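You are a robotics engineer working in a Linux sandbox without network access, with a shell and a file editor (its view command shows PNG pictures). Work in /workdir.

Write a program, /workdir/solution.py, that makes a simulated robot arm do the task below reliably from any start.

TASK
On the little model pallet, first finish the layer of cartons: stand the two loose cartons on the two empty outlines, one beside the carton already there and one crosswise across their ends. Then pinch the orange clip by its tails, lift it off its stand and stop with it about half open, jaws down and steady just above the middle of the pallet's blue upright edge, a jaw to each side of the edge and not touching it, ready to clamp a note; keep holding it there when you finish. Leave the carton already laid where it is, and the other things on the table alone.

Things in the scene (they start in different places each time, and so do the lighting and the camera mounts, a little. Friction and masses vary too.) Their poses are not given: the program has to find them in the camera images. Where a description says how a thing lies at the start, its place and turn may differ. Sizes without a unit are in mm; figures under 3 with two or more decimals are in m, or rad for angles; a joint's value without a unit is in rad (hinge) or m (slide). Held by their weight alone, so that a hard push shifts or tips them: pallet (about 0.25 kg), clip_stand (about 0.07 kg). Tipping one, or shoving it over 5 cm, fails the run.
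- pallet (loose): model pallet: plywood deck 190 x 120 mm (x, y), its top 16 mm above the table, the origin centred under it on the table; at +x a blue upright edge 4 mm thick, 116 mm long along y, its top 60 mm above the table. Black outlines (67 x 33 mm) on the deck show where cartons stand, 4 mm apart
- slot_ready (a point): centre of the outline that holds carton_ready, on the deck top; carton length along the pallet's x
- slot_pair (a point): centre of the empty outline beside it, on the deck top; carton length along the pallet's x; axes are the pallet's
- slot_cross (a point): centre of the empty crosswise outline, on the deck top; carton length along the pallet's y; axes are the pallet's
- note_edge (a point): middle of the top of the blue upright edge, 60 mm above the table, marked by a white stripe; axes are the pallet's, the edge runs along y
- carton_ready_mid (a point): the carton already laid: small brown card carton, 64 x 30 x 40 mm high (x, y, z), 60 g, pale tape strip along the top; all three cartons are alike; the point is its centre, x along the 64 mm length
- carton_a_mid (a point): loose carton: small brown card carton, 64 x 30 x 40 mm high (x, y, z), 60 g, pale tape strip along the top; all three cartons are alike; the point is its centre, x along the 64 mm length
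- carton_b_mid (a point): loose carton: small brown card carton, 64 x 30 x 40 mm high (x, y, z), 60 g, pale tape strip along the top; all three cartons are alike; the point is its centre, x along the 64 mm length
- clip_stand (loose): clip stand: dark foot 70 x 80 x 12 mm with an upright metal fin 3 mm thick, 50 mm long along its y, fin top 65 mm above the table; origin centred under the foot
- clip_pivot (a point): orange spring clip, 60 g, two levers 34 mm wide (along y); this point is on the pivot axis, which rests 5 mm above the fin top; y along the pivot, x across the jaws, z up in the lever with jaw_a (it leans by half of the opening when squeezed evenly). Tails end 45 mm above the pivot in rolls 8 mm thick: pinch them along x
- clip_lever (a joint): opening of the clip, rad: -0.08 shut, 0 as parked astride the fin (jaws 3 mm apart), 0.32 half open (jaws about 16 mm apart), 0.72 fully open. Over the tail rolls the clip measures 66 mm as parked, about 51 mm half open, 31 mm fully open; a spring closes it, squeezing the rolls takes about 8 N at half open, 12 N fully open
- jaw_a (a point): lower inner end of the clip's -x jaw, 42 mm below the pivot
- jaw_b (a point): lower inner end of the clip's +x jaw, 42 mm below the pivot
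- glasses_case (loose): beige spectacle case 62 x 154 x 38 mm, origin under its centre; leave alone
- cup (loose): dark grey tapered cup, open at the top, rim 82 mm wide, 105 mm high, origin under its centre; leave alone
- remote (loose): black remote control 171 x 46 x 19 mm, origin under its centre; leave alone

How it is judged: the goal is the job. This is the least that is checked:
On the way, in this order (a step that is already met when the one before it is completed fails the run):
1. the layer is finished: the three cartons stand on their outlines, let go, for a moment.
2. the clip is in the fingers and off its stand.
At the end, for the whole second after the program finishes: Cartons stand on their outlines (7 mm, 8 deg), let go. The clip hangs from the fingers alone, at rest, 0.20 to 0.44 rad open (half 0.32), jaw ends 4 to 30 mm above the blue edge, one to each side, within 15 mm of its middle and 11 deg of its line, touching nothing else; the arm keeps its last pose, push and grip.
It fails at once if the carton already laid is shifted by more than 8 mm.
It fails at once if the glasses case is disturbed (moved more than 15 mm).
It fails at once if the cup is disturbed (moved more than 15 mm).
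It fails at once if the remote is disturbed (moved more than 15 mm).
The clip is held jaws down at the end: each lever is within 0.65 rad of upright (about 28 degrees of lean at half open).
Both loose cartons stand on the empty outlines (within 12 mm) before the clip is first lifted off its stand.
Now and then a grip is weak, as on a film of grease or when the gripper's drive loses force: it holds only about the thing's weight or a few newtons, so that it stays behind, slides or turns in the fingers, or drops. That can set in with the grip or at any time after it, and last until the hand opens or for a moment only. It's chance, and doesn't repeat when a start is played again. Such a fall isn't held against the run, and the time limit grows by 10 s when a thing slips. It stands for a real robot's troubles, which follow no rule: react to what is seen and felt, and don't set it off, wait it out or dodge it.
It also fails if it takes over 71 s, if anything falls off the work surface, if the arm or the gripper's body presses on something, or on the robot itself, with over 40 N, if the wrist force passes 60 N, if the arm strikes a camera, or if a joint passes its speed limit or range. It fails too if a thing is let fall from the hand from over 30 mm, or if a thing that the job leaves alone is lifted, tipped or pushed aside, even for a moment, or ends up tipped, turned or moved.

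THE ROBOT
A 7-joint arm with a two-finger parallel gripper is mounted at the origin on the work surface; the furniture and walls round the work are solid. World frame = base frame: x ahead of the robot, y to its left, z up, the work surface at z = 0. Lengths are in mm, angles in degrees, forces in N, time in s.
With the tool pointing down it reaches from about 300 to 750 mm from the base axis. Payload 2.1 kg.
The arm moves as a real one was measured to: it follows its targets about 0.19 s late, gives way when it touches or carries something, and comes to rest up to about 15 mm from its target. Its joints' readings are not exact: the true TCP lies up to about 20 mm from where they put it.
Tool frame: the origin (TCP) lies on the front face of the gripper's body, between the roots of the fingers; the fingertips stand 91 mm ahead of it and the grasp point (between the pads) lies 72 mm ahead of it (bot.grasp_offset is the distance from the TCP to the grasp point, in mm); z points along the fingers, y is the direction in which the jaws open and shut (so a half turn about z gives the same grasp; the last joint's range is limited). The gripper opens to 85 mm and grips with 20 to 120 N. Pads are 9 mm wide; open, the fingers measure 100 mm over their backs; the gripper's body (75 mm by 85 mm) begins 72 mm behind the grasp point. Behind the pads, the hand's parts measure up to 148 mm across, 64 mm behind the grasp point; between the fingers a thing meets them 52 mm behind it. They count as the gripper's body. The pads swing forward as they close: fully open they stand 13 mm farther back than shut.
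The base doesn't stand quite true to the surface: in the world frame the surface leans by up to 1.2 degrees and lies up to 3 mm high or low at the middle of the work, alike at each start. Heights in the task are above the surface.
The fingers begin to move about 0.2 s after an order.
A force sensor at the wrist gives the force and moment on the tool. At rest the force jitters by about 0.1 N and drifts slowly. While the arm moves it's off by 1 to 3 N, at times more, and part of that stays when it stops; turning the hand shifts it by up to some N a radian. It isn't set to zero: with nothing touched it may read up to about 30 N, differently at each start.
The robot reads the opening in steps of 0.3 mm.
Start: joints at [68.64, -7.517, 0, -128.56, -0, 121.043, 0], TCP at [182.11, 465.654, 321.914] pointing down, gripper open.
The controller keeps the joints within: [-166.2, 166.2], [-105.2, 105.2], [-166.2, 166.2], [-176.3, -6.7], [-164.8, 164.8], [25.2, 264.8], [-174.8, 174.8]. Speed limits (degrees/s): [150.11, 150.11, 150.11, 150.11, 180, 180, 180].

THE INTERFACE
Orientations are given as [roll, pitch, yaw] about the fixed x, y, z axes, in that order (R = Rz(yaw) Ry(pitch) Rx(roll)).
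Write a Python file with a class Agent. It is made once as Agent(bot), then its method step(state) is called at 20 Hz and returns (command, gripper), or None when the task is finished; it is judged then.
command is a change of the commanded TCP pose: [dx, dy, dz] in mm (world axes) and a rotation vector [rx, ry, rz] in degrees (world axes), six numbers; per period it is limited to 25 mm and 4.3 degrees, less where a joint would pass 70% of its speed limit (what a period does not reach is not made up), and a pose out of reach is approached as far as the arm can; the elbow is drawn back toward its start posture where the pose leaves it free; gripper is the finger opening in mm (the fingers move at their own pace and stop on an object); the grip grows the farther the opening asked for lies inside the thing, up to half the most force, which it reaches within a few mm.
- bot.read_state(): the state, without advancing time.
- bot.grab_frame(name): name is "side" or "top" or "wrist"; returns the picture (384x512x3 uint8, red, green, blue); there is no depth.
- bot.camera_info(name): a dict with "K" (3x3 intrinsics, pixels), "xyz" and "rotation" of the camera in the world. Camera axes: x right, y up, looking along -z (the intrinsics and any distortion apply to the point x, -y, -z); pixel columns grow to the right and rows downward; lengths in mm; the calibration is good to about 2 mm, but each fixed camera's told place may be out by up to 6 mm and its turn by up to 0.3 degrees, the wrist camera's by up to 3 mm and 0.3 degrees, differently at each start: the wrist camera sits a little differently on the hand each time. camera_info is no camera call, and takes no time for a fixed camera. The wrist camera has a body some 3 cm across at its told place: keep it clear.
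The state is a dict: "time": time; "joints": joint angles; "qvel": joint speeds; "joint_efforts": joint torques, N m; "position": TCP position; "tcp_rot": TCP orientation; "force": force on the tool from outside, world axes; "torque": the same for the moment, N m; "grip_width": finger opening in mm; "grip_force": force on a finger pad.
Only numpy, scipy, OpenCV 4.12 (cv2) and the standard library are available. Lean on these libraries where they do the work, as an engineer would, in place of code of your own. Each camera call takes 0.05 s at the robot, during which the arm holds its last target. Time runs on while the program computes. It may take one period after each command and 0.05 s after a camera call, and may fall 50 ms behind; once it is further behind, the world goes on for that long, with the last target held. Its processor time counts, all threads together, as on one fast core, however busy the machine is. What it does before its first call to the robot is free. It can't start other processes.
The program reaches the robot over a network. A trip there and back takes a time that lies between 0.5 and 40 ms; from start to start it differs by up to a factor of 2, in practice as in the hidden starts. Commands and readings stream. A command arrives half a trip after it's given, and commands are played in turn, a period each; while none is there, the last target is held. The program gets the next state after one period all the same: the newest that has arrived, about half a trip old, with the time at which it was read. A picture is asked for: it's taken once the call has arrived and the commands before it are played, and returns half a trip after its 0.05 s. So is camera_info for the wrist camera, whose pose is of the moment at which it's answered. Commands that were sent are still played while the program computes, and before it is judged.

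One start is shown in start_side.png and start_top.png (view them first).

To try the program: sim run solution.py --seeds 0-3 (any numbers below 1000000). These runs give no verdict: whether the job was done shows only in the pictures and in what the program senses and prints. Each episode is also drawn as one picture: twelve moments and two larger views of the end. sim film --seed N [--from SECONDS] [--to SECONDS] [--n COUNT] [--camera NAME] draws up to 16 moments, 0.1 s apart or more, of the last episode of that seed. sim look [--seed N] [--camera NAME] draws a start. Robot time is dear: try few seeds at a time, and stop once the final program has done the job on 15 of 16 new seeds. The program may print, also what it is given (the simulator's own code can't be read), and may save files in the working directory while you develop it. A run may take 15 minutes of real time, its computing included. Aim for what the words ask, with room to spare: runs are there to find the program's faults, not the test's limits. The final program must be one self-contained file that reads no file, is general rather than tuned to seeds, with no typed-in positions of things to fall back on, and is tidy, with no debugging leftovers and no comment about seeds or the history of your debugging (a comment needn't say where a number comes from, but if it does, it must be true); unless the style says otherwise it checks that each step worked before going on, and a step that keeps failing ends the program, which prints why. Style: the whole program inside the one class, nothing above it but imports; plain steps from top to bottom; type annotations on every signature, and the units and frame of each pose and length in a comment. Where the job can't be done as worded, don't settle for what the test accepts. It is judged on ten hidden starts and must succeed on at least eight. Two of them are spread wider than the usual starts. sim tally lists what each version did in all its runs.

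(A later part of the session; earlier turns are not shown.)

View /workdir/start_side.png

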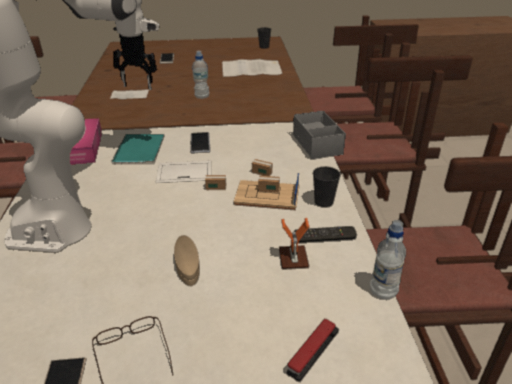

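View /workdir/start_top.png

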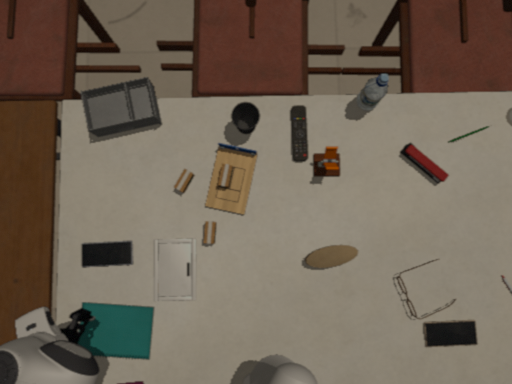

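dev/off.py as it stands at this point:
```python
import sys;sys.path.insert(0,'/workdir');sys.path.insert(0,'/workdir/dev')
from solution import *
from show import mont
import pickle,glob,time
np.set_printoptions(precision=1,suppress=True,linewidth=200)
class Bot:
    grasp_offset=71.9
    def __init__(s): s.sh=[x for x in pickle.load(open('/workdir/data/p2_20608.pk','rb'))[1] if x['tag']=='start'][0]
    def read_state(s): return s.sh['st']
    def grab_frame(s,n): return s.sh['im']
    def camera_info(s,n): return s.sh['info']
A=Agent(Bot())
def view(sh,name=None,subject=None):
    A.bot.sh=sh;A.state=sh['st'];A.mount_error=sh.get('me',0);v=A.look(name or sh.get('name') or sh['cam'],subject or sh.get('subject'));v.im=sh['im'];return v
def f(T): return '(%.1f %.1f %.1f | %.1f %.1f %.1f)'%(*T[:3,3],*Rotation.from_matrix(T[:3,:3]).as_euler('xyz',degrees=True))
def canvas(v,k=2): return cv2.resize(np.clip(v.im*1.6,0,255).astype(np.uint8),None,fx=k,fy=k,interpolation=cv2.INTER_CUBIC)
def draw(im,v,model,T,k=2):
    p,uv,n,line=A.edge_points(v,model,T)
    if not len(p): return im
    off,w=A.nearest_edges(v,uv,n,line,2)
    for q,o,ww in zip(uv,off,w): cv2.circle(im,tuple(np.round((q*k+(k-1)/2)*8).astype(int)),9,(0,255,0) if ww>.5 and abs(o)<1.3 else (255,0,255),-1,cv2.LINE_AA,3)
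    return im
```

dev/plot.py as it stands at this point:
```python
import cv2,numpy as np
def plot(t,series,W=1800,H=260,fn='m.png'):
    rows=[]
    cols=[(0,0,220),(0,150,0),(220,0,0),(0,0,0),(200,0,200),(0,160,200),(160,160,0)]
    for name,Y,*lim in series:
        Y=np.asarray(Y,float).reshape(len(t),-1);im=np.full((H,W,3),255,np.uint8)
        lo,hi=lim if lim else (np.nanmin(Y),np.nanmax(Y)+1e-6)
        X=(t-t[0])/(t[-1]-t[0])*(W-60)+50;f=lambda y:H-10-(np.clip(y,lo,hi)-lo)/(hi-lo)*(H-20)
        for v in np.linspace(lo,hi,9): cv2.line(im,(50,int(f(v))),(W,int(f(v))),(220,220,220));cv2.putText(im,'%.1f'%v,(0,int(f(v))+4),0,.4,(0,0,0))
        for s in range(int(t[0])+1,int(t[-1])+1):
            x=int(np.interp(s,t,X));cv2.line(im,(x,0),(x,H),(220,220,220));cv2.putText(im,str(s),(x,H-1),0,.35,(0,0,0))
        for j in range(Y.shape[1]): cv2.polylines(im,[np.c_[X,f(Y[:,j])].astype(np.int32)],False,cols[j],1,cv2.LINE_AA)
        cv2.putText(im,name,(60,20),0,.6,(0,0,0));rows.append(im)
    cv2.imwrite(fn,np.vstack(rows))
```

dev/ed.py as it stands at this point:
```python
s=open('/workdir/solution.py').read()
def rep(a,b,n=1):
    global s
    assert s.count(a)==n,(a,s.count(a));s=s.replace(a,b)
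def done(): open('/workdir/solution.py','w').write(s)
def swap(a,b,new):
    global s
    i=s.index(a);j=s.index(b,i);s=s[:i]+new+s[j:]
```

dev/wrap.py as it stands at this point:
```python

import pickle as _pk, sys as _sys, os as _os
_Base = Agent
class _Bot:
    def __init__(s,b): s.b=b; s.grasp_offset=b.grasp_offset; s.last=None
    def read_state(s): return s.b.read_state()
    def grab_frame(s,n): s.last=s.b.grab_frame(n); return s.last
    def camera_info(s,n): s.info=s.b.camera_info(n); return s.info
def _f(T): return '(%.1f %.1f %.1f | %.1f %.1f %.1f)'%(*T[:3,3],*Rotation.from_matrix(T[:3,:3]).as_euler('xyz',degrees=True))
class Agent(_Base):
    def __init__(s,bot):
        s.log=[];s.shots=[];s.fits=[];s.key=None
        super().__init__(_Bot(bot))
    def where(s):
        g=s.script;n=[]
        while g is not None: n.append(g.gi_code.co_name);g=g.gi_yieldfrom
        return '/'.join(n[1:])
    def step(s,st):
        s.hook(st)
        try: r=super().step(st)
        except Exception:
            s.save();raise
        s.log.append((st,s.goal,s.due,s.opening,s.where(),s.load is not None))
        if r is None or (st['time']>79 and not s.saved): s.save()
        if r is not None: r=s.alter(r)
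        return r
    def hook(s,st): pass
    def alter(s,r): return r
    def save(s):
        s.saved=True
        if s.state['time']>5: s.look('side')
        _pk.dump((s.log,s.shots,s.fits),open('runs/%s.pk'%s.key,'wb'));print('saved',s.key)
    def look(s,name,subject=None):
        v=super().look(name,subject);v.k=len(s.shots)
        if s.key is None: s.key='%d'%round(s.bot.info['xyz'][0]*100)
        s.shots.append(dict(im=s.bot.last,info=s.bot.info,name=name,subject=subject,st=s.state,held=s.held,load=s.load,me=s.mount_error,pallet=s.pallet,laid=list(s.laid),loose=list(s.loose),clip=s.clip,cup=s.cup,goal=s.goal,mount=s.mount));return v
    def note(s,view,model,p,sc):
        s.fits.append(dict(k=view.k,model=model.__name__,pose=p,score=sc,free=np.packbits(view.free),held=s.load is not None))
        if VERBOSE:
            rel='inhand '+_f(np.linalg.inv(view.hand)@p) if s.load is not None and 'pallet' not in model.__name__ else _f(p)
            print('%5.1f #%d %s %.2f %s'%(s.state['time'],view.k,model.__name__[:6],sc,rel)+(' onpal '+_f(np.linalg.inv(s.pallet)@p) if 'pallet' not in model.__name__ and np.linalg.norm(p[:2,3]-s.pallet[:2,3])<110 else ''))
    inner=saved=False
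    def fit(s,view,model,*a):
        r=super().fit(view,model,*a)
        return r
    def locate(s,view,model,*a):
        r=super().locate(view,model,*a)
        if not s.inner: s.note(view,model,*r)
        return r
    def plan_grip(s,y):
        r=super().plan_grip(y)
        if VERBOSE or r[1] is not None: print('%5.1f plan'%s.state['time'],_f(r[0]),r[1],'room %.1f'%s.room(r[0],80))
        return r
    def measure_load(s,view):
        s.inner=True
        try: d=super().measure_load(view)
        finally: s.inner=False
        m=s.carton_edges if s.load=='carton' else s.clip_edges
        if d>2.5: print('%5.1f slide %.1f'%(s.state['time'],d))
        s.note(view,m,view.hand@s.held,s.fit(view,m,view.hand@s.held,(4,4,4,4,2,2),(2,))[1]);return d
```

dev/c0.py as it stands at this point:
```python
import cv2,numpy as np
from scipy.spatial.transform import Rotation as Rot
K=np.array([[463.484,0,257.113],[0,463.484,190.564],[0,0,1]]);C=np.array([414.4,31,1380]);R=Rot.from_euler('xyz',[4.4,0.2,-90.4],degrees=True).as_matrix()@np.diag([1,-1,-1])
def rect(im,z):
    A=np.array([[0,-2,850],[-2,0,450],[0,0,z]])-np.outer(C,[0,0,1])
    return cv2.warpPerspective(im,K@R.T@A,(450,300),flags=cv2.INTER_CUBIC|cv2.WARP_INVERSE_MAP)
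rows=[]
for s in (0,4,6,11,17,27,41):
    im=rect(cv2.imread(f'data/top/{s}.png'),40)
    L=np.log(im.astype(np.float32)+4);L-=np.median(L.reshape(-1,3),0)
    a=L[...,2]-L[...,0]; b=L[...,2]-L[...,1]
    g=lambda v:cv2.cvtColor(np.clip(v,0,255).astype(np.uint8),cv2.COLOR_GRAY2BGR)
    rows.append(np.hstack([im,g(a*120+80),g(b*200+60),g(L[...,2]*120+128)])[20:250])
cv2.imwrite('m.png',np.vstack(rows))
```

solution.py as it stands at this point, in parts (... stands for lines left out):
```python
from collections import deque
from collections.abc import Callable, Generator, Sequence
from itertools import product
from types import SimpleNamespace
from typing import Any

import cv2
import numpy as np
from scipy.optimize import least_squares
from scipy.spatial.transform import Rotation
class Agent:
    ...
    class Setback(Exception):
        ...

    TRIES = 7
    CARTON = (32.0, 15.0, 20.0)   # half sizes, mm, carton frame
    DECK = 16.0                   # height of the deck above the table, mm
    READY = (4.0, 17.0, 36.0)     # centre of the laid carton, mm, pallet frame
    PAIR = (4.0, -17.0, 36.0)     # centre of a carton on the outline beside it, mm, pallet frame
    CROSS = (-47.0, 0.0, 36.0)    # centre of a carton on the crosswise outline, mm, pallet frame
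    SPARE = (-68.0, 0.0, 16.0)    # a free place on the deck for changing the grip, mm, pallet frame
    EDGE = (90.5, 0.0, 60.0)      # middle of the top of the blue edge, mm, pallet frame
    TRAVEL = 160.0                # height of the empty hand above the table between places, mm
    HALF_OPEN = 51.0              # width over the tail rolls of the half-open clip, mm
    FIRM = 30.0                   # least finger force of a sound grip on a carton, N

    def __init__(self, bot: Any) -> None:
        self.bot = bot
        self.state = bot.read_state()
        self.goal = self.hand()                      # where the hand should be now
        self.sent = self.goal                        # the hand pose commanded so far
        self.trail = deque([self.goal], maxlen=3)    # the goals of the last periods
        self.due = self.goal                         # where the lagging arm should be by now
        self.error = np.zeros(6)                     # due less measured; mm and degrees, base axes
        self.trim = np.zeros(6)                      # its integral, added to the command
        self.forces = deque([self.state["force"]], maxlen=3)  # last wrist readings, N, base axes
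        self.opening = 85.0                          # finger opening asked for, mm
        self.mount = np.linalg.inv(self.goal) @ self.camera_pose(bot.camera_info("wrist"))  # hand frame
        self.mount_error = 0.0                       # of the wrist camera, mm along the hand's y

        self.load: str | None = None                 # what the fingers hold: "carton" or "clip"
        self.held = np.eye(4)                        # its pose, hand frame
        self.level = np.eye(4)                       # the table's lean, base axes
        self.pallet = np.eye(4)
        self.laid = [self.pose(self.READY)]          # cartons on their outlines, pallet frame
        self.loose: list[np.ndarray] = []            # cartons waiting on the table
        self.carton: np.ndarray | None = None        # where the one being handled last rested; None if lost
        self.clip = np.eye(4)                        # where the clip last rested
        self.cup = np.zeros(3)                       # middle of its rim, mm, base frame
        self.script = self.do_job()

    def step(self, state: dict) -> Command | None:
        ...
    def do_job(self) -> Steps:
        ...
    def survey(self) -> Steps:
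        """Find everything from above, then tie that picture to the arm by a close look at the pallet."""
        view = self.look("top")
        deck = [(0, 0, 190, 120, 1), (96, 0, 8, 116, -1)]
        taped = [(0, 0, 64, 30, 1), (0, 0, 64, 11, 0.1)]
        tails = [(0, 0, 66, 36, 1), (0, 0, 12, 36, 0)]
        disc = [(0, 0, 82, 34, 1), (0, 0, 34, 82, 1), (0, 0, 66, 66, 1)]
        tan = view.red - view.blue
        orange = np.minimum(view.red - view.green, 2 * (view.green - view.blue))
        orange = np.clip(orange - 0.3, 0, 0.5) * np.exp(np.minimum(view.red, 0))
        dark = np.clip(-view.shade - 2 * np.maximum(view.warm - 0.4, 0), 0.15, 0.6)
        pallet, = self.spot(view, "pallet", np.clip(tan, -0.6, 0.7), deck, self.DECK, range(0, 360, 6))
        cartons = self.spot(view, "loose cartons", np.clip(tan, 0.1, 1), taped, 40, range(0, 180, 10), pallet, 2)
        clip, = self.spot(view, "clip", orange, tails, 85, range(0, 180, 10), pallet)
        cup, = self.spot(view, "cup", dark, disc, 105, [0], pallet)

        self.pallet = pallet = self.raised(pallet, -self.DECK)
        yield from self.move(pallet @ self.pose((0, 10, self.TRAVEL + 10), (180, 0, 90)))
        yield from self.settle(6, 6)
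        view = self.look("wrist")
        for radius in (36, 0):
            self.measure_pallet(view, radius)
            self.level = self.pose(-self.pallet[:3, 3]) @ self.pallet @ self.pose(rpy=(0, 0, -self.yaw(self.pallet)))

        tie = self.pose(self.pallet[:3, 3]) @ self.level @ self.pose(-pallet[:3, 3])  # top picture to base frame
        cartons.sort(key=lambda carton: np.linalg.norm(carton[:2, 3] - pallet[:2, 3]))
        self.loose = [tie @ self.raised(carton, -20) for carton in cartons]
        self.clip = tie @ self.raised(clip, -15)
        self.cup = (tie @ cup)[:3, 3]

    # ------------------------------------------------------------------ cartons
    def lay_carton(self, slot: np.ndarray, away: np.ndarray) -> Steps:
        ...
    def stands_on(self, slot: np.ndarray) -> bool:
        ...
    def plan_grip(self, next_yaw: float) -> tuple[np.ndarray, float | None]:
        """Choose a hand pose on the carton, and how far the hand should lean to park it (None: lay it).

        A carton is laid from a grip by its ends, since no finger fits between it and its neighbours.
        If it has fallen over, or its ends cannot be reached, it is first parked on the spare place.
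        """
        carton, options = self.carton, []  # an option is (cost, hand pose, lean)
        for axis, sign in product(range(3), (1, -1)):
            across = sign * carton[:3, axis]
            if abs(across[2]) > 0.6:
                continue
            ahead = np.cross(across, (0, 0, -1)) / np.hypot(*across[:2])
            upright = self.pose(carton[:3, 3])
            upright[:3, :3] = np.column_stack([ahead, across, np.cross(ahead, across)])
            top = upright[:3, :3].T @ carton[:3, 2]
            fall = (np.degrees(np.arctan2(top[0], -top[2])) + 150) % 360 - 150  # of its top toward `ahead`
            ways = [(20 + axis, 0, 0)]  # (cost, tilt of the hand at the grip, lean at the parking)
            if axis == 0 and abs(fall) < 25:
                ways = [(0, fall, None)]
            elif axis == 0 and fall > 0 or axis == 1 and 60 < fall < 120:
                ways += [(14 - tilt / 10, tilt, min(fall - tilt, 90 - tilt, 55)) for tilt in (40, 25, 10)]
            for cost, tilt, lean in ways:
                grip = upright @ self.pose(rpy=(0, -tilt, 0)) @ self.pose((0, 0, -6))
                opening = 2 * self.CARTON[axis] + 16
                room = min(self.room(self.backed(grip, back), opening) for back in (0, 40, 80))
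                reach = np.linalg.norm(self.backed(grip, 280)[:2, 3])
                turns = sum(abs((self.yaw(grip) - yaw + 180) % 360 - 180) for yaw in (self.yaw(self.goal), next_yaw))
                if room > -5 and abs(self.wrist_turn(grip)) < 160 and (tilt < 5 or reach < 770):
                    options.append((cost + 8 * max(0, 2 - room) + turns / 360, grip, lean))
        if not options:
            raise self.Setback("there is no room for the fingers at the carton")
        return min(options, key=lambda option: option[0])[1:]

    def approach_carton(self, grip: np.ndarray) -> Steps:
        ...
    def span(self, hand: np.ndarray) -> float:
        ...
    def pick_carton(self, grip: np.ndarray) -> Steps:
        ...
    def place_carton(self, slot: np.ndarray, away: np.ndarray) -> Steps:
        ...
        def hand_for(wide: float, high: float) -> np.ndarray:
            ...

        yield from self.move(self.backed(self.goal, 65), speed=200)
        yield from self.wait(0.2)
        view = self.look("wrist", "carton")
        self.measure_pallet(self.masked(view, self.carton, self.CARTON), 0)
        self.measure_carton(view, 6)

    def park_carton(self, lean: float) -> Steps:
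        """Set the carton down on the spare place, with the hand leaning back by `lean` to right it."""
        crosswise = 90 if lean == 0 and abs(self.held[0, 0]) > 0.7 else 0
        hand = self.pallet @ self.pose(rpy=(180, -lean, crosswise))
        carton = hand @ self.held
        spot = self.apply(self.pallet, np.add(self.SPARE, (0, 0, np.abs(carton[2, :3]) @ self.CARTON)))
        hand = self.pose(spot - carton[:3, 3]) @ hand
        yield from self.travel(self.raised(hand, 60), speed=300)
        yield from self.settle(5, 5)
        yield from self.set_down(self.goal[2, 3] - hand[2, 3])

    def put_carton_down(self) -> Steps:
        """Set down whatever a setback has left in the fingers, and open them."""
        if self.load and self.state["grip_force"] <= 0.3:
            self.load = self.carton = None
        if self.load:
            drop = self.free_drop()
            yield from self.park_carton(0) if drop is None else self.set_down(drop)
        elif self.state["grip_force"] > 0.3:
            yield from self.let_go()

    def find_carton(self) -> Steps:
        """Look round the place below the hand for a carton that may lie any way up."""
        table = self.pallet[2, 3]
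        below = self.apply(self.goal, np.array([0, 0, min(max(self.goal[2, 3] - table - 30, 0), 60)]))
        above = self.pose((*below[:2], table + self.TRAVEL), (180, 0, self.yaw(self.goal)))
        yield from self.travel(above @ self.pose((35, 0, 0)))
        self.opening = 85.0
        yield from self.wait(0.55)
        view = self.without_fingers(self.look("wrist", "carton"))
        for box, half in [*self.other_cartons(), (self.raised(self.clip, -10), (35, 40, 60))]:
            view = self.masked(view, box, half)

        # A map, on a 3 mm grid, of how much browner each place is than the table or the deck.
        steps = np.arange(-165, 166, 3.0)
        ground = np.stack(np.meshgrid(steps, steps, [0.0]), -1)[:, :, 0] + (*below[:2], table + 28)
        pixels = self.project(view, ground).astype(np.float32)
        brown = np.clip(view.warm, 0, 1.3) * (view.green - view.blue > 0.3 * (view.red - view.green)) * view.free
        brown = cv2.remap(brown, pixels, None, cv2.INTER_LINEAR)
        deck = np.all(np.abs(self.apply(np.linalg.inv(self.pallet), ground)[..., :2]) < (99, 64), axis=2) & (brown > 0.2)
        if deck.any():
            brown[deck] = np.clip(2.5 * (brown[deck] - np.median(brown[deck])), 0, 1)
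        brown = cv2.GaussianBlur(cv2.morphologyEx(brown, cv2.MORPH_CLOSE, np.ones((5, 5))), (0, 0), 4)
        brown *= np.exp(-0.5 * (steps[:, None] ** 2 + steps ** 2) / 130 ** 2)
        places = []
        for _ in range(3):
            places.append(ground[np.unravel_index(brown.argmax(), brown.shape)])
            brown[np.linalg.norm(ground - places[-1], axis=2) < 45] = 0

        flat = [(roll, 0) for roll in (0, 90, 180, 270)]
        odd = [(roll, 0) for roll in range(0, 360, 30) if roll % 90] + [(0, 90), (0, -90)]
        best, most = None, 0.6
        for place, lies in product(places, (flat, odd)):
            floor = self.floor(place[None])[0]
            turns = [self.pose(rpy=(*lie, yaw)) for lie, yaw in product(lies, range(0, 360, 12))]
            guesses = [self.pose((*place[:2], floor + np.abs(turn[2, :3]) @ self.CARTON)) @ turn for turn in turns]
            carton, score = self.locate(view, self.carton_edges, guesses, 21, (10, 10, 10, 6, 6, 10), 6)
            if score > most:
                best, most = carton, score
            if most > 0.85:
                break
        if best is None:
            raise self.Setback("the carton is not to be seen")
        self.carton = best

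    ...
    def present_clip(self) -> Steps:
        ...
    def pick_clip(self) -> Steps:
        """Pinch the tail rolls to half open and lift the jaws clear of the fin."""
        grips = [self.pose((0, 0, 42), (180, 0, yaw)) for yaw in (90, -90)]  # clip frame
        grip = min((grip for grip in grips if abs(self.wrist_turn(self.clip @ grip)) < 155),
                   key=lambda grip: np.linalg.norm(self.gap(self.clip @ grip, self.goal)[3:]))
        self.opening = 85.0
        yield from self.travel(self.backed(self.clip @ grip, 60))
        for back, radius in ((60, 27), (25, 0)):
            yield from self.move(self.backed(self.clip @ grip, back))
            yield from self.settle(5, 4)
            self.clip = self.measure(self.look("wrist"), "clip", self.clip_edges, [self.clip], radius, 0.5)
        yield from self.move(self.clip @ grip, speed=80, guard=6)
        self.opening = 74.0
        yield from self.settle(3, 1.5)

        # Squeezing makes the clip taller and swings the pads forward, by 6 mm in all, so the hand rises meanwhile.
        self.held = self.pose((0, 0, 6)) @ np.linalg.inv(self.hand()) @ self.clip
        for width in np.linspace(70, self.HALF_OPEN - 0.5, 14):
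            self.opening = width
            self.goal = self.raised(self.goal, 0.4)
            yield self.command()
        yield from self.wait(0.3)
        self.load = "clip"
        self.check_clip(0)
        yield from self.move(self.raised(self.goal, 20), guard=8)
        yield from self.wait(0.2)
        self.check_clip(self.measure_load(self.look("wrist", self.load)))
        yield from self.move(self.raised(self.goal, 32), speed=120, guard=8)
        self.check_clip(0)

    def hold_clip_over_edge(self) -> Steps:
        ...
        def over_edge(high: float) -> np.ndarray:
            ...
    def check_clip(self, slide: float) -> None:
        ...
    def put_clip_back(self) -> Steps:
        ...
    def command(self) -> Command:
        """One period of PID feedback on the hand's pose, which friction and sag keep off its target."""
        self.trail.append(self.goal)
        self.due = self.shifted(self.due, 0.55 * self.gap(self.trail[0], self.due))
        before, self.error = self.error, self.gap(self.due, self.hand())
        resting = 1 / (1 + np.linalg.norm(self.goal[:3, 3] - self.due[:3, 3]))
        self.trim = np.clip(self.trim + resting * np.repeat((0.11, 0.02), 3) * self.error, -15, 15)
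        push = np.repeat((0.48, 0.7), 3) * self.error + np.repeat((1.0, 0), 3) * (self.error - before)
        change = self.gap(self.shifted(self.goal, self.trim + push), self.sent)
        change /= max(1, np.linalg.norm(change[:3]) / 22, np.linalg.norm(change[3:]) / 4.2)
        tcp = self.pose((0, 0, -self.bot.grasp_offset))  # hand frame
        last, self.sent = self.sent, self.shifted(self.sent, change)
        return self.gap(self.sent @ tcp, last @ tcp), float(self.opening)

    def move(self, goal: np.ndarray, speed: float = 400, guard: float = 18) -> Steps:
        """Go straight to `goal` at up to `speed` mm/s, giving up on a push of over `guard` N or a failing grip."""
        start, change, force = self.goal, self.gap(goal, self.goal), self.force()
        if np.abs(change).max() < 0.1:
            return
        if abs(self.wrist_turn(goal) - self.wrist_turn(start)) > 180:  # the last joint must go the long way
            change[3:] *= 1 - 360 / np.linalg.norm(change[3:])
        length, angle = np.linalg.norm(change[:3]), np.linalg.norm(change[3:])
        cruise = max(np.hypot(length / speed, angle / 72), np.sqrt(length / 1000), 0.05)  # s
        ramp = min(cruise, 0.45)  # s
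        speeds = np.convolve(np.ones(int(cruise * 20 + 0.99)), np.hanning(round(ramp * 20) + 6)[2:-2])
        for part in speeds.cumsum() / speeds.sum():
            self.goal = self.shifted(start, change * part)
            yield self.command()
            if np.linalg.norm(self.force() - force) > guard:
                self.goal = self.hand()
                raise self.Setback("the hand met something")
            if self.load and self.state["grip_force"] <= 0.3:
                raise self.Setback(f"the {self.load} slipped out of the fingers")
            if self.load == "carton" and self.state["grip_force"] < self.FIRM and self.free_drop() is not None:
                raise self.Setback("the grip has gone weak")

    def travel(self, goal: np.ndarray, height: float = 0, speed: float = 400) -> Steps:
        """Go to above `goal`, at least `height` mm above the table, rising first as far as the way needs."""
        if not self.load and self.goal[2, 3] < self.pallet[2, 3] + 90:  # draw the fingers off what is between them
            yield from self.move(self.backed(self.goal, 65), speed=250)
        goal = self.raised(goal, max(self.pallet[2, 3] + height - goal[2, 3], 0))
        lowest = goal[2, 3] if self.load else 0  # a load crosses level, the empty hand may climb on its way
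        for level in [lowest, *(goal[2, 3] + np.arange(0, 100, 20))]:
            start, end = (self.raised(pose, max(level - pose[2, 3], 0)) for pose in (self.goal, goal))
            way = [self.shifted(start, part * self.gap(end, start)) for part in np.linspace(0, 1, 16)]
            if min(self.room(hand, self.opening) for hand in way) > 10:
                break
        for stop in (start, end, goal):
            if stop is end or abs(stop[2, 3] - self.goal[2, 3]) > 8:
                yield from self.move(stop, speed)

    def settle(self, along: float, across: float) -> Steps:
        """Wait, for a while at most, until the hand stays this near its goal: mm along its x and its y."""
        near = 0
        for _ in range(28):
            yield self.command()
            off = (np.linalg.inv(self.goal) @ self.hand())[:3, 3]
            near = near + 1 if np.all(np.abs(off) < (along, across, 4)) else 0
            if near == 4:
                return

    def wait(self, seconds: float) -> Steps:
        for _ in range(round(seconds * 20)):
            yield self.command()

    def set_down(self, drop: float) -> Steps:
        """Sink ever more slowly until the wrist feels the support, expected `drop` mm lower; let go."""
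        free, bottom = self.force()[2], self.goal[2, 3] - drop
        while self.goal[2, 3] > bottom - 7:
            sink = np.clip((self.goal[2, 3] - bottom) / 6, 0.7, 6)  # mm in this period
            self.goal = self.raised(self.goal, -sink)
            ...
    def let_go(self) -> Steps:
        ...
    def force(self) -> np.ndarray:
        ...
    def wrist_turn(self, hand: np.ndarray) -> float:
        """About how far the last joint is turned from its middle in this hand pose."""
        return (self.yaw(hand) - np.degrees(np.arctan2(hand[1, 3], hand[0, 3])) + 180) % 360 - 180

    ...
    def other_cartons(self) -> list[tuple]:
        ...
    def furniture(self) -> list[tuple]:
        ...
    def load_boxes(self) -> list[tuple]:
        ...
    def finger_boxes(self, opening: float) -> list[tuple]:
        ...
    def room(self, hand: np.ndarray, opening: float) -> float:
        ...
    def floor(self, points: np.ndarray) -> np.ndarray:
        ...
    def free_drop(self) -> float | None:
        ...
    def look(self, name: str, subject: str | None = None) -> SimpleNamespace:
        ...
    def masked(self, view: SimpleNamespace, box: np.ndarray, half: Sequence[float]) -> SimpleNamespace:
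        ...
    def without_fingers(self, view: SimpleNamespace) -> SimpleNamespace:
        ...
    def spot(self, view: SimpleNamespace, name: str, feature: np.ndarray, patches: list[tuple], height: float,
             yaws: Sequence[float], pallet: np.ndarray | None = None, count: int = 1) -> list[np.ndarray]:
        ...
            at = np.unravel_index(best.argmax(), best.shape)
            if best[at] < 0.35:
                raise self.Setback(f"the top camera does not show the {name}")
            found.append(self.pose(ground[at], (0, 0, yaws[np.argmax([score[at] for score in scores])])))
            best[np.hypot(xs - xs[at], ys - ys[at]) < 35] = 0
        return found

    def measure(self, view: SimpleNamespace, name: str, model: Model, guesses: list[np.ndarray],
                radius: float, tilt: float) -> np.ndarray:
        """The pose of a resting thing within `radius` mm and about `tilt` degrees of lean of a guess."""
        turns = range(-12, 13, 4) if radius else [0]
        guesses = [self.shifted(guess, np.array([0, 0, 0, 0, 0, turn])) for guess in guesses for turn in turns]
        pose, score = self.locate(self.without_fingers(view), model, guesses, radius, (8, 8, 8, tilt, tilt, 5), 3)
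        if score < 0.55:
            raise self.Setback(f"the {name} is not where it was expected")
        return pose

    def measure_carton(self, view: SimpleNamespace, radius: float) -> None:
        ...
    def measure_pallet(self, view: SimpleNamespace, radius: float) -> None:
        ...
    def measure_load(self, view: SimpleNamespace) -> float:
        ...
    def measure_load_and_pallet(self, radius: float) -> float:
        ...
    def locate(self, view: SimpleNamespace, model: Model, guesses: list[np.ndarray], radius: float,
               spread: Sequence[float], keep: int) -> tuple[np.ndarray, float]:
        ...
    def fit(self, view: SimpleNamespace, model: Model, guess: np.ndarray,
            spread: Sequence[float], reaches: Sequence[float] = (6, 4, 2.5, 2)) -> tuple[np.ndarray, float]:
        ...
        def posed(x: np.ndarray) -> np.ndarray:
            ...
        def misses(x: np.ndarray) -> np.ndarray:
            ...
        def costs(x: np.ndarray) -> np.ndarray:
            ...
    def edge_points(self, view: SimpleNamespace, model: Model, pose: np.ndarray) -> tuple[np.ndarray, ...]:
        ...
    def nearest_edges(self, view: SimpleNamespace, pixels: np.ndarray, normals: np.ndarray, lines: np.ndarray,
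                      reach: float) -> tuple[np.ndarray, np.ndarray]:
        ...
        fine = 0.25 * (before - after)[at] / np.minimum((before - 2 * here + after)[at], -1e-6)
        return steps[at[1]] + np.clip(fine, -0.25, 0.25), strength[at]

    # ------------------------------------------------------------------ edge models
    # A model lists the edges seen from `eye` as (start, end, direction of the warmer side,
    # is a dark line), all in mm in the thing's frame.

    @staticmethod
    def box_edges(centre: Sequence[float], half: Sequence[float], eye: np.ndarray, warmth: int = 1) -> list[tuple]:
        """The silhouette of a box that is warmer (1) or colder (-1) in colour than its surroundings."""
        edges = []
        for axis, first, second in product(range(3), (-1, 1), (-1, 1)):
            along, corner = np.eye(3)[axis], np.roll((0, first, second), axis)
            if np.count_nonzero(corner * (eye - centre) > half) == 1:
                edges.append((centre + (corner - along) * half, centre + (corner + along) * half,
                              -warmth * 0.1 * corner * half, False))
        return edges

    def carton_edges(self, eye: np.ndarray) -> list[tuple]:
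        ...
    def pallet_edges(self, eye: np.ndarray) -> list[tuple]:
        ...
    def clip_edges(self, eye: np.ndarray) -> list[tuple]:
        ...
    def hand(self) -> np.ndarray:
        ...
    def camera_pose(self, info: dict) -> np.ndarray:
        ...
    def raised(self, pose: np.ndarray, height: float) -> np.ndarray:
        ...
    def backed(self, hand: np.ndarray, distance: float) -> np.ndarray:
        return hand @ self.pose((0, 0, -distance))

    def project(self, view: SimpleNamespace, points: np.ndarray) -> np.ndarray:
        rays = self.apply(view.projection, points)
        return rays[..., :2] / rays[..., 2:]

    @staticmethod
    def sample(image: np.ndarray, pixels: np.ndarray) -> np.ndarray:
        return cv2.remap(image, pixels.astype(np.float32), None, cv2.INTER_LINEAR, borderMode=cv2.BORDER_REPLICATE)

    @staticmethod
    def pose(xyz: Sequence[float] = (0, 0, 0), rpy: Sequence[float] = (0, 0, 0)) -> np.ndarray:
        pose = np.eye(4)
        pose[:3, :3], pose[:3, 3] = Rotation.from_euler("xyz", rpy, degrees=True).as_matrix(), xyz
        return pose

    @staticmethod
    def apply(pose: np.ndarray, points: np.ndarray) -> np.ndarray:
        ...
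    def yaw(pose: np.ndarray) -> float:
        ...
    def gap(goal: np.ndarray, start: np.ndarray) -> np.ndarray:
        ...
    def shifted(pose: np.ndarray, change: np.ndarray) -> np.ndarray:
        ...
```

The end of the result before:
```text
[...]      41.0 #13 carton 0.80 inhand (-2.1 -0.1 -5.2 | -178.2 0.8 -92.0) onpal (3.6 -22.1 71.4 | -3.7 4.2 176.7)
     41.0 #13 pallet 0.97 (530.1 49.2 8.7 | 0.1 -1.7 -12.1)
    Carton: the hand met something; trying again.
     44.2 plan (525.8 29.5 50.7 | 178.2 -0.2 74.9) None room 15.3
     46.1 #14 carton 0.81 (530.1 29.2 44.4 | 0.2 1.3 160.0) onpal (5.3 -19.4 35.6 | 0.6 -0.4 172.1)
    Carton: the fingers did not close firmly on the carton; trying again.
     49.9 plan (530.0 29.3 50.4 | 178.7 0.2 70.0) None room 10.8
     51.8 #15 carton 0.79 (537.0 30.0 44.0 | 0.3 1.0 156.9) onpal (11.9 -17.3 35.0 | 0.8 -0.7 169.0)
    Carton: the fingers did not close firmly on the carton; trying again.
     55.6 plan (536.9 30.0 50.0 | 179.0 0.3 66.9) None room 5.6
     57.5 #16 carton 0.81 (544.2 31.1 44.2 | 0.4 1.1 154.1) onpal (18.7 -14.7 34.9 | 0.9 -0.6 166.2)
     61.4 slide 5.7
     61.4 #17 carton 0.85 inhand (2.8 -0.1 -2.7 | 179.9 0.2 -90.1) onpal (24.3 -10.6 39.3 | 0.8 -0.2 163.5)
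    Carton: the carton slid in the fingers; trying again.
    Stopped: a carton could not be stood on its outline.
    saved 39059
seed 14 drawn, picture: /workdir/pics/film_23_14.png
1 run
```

```bash
cd /workdir; sim film --seed 12 --from 20 --to 41.3 --n 16; sim film --seed 14 --from 10 --to 33 --n 16; python3 - <<'E'
import sys;sys.path.insert(0,'dev')
from off import *
from plot import plot
log,shots,fits=pickle.load(open('runs/s14.pk','rb'));log=log[150:800]
t=np.array([l[0]['time'] for l in log]);E=[]
for l in log: A.state=l[0];E.append(A.gap(l[2],A.hand()))
E=np.array(E)
plot(t,[('q',[l[0]['joints'] for l in log]),('qv',[l[0]['qvel'] for l in log]),('err',E[:,:3]),('rot',E[:,3:])],H=300)
E
```

```text
picture: /workdir/pics/part_0_12.png
picture: /workdir/pics/part_1_14.png
```

View /workdir/pics/part_0_12.png

View /workdir/pics/part_1_14.png

View /workdir/m.png

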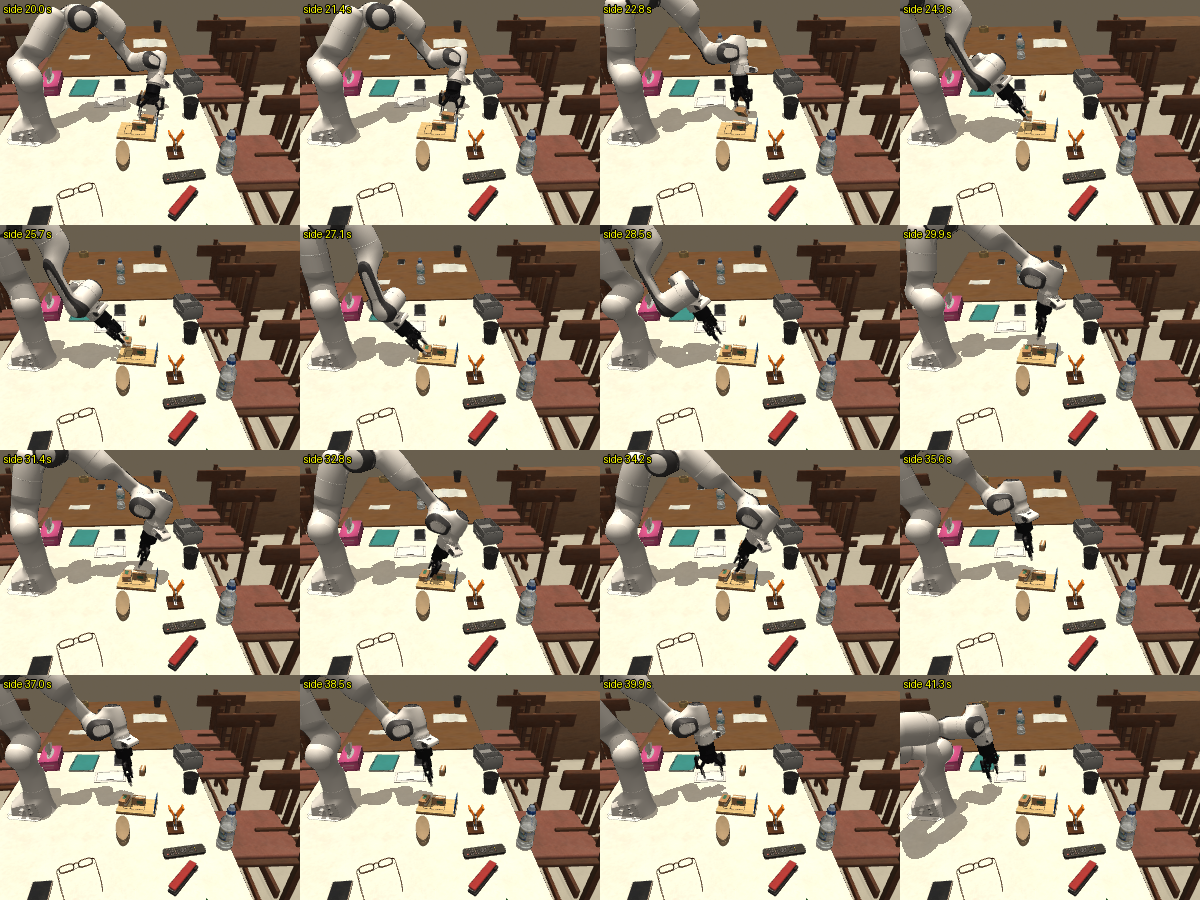

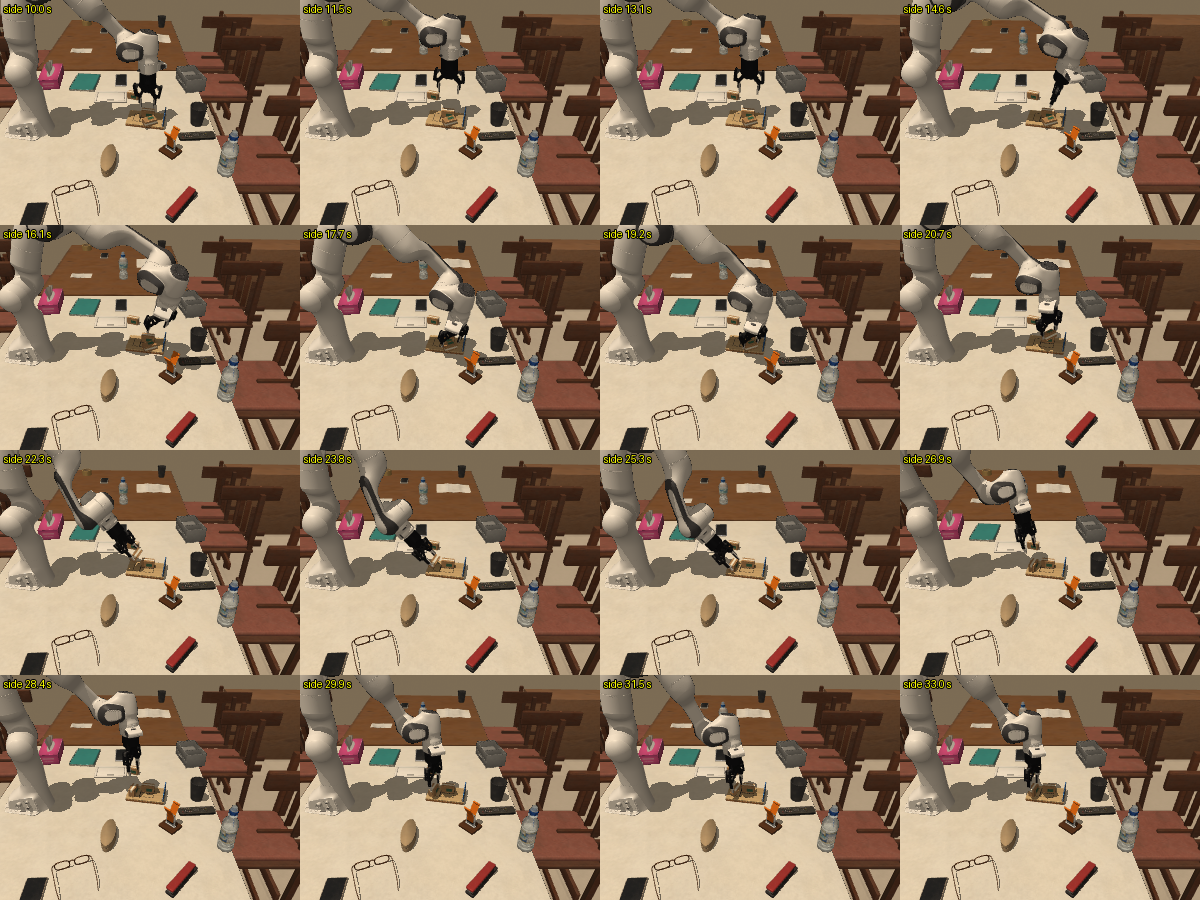

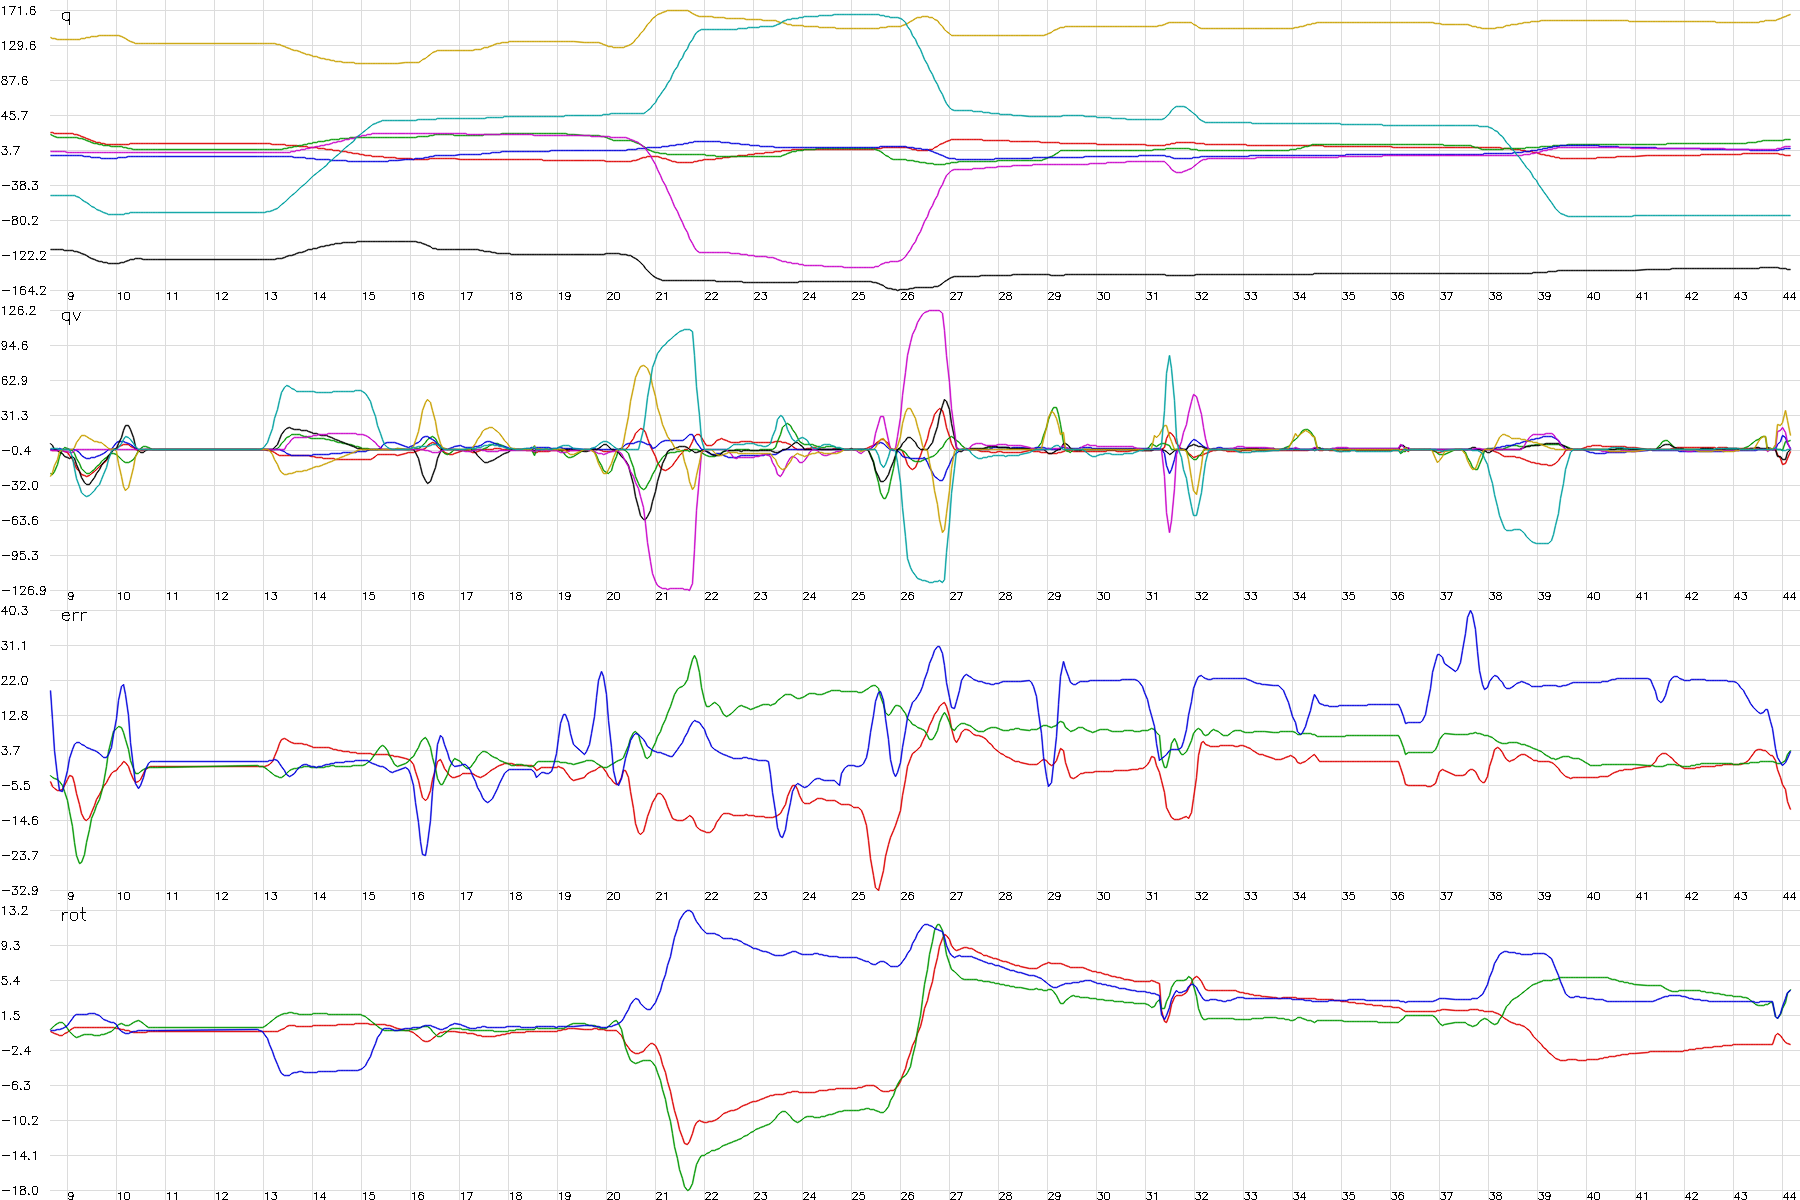

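```bash
cd /workdir; python3 - <<'E'
import sys;sys.path.insert(0,'dev')
from ed import *
rep("    SPARE = (-68.0, 0.0, 16.0)    # a free place on the deck for changing the grip, mm, pallet frame\n","")
rep('''        self.script =''','''        self.bare = np.zeros((0, 3))                 # free places on the table, mm, base frame
        self.script =''')
rep('''        self.cup = (tie @ cup)[:3, 3]
''','''        self.cup = (tie @ cup)[:3, 3]
        self.bare = self.apply(tie, bare)
''')
rep('''
        self.pallet = pallet = self.raised''','''        bare = self.bare_places(view)

        self.pallet = pallet = self.raised''')
rep('''    def measure(self''','''    def bare_places(self, view: SimpleNamespace) -> np.ndarray:
        """Points on the table (mm), well within reach, with nothing to be seen for 55 mm round them."""
        cell = 2.5  # mm
        ground = np.stack(np.meshgrid(np.arange(300, 720, cell), np.arange(-450, 450, cell), [0.0]), -1)[:, :, 0]
        shade, warm = (cv2.blur(self.sample(image, self.project(view, ground)), (2, 2)) for image in (view.shade, view.warm))
        plain = (np.abs(shade - cv2.blur(shade, (5, 5))) < 0.05) & (shade > -0.8) & (np.abs(warm) < 0.35)
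        free = cv2.distanceTransform(plain.astype(np.uint8), cv2.DIST_L2, 5) * cell > 55
        free &= np.abs(np.linalg.norm(ground, axis=2) - 530) < 110
        return ground[::10, ::10][free[::10, ::10]]

    def measure(self''')
rep("it is first parked on the spare place.","it is first parked on the bare table.")
swap("            fall = (np","        if not options:",'''            fall = np.degrees(np.arctan2(top[0], -top[2]))  # of its top toward `ahead`
            ways = [(20 + axis, 0, 0)]  # (cost, tilt of the hand at the grip, lean at the parking)
            if axis == 0 and abs(fall) < 25:
                ways = [(0, fall, None)]
            elif axis == 0 or axis == 1 and 60 < abs(fall) < 120:
                ways += [(14 - tilt / 10, np.copysign(tilt, fall), np.copysign(min(abs(fall) - tilt, 90 - tilt, 55), fall))
                         for tilt in (40, 25, 10)]
            for cost, tilt, lean in ways:
                grip = self.backed(upright @ self.pose(rpy=(0, -tilt, 0)), 6)
                room = min(self.room(self.backed(grip, back), 2 * self.CARTON[axis] + 16) for back in (0, 40, 80))
                turns = sum(abs(self.wrapped(self.yaw(grip) - yaw)) for yaw in (self.yaw(self.goal), next_yaw))
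                if room > -5 and self.reachable(grip):
                    options.append((cost + 8 * max(0, 2 - room) + turns / 360, grip, lean))
''')
swap("    def park_carton(","    def put_carton_down(",'''    def park_carton(self, lean: float) -> Steps:
        """Set the carton down on the nearest bare place with room, the hand leaning sideways by `lean`."""
        detours = sum(np.linalg.norm(self.bare - pose[:3, 3], axis=1) for pose in (self.goal, self.pallet))
        for place in self.bare[np.argsort(detours)[:40]]:
            bearing = np.degrees(np.arctan2(place[1], place[0]))
            yaws = sorted((90, -90) if lean else (90, 0, -90), key=lambda yaw: abs(yaw - self.wrist_turn(self.goal)))
            for yaw in yaws:
                hand = self.level @ self.pose(rpy=(180, -lean, bearing + yaw))
                carton = hand @ self.held
                hand = self.pose(place + (0, 0, np.abs(carton[2, :3]) @ self.CARTON) - carton[:3, 3]) @ hand
                regrip = self.pose(place + (0, 0, 40), (180, 0, self.yaw(carton) + 90))
                if min(self.room(self.raised(hand, 15), 85), self.room(regrip, 85)) > 8:
                    yield from self.travel(self.raised(hand, 70), speed=300)
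                    yield from self.settle(5, 5)
                    yield from self.set_down(self.goal[2, 3] - hand[2, 3])
                    return
        raise self.Setback("there is no room to set the carton down")

''')
rep('''            if score > most:
                best, most = carton, score
            if most > 0.85:''','''            if score > most + (0.1 if lies is odd else 0):
                best, most = carton, score
            if most > 0.78:''')
rep("best, most = None, 0.6","best, most = None, 0.55")
rep("if abs(self.wrist_turn(self.clip @ grip)) < 155)","if self.reachable(self.clip @ grip))")
rep('''        if abs(self.wrist_turn(goal) - self.wrist_turn(start)) > 180:  # the last joint must go the long way
            change[3:] *= 1 - 360 / np.linalg.norm(change[3:])
''','')
swap("        for level in [lowest,","    def wait(",'''        for level in [lowest, *(goal[2, 3] + np.arange(0, 100, 20))]:
            stops = [self.raised(pose, max(level - pose[2, 3], 0)) for pose in (self.goal, goal)]
            turns = [self.wrist_turn(stop) for stop in stops]
            if np.ptp(turns) > 150 or max(stop[2, 2] for stop in stops) > -0.97:  # turn by way of an upright hand
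                middle = (stops[0][:3, 3] + stops[1][:3, 3]) / 2
                stops.insert(1, self.pose(middle, (180, 0, np.degrees(np.arctan2(middle[1], middle[0])) + np.mean(turns))))
            way = [self.shifted(start, part * self.gap(end, start))
                   for start, end in pairwise(stops) for part in np.linspace(0, 1, 16)]
            if min(self.room(hand, self.opening) for hand in way) > 10:
                break
        for stop in [*stops, goal]:
            if np.abs(self.gap(stop, self.goal)).max() > 8:
                yield from self.move(stop, speed)

    def settle(self, along: float, across: float) -> Steps:
        """Wait, for a while at most, until the hand stays this near its goal: mm along its x and its y."""
        near = 0
        for period in range(30):
            yield self.command()
            off = (np.linalg.inv(self.goal) @ self.hand())[:3, 3]
            near = near + 1 if np.all(np.abs(off) < (along, across, 4)) else 0
            if near == 4:
                return
            if period == 10 and np.linalg.norm(self.gap(self.sent, self.hand()) * np.repeat((1, 5), 3)) > 25:
                self.sent, self.trim = self.hand(), np.zeros(6)  # the controller has cut a command short
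        if np.linalg.norm(off) > 10:
            raise self.Setback("the hand did not reach its goal")

''')
rep("from itertools import product","from itertools import pairwise, product")
rep('''        return (self.yaw(hand) - np.degrees(np.arctan2(hand[1, 3], hand[0, 3])) + 180) % 360 - 180
''','''        return self.wrapped(self.yaw(hand) - np.degrees(np.arctan2(hand[1, 3], hand[0, 3])))

    def reachable(self, hand: np.ndarray) -> bool:
        """Whether the last joint's range allows this pose, and a tilted hand neither stretches nor aligns the wrist."""
        outward = hand[:2, 2] @ hand[:2, 3] / np.linalg.norm(hand[:2, 3])
        stretched = outward < -0.1 and np.linalg.norm(self.backed(hand, 280)[:2, 3]) > 770
        return abs(self.wrist_turn(hand)) < (155 if hand[2, 2] < -0.97 else 125) and outward < 0.22 and not stretched
''')
rep('''    @staticmethod
    def gap(''','''    @staticmethod
    def wrapped(angle: float) -> float:
        return (angle + 180) % 360 - 180

    @staticmethod
    def gap(''')
rep("self.error, -15, 15)","self.error, -25, 25)")
done()
w=open('dev/wrap.py').read().replace("(st['time']>79 and not s.saved)","(st['time']>79 and not s.saved)").replace("cup=s.cup,","cup=s.cup,bare=s.bare,")
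open('dev/wrap.py','w').write(w)
E
cat > dev/t5.py <<'E'
from off import *
info=dict(K=np.array([[463.484,0,257.113],[0,463.484,190.564],[0,0,1]]),xyz=np.array([414.4,31,1380]),rotation=[4.4,0.2,-90.4])
ims=[];N=[]
for s in range(60):
    im=cv2.imread(f'data/top/{s}.png')[...,::-1].copy();v=view(dict(im=im,info=info,st=A.state),'top');b=A.bare_places(v);N.append(len(b))
    for q in A.project(v,b): cv2.circle(im,q.round().astype(int),1,(255,0,0),-1)
    if s in (0,4,6,11,17,20,23,25,28,38,44,52): ims.append(im[70:300,80:440])
print(N);mont(ims,4)
E
python3 dev/t5.py
```

View /workdir/m.png

```text
[84, 113, 37, 75, 94, 89, 109, 93, 97, 100, 88, 70, 97, 71, 87, 141, 92, 65, 77, 105, 48, 102, 113, 83, 102, 47, 70, 119, 131, 102, 71, 92, 132, 101, 105, 95, 123, 82, 96, 107, 93, 107, 96, 109, 74, 73, 84, 83, 68, 82, 71, 97, 66, 97, 107, 106, 99, 92, 109, 87]
```

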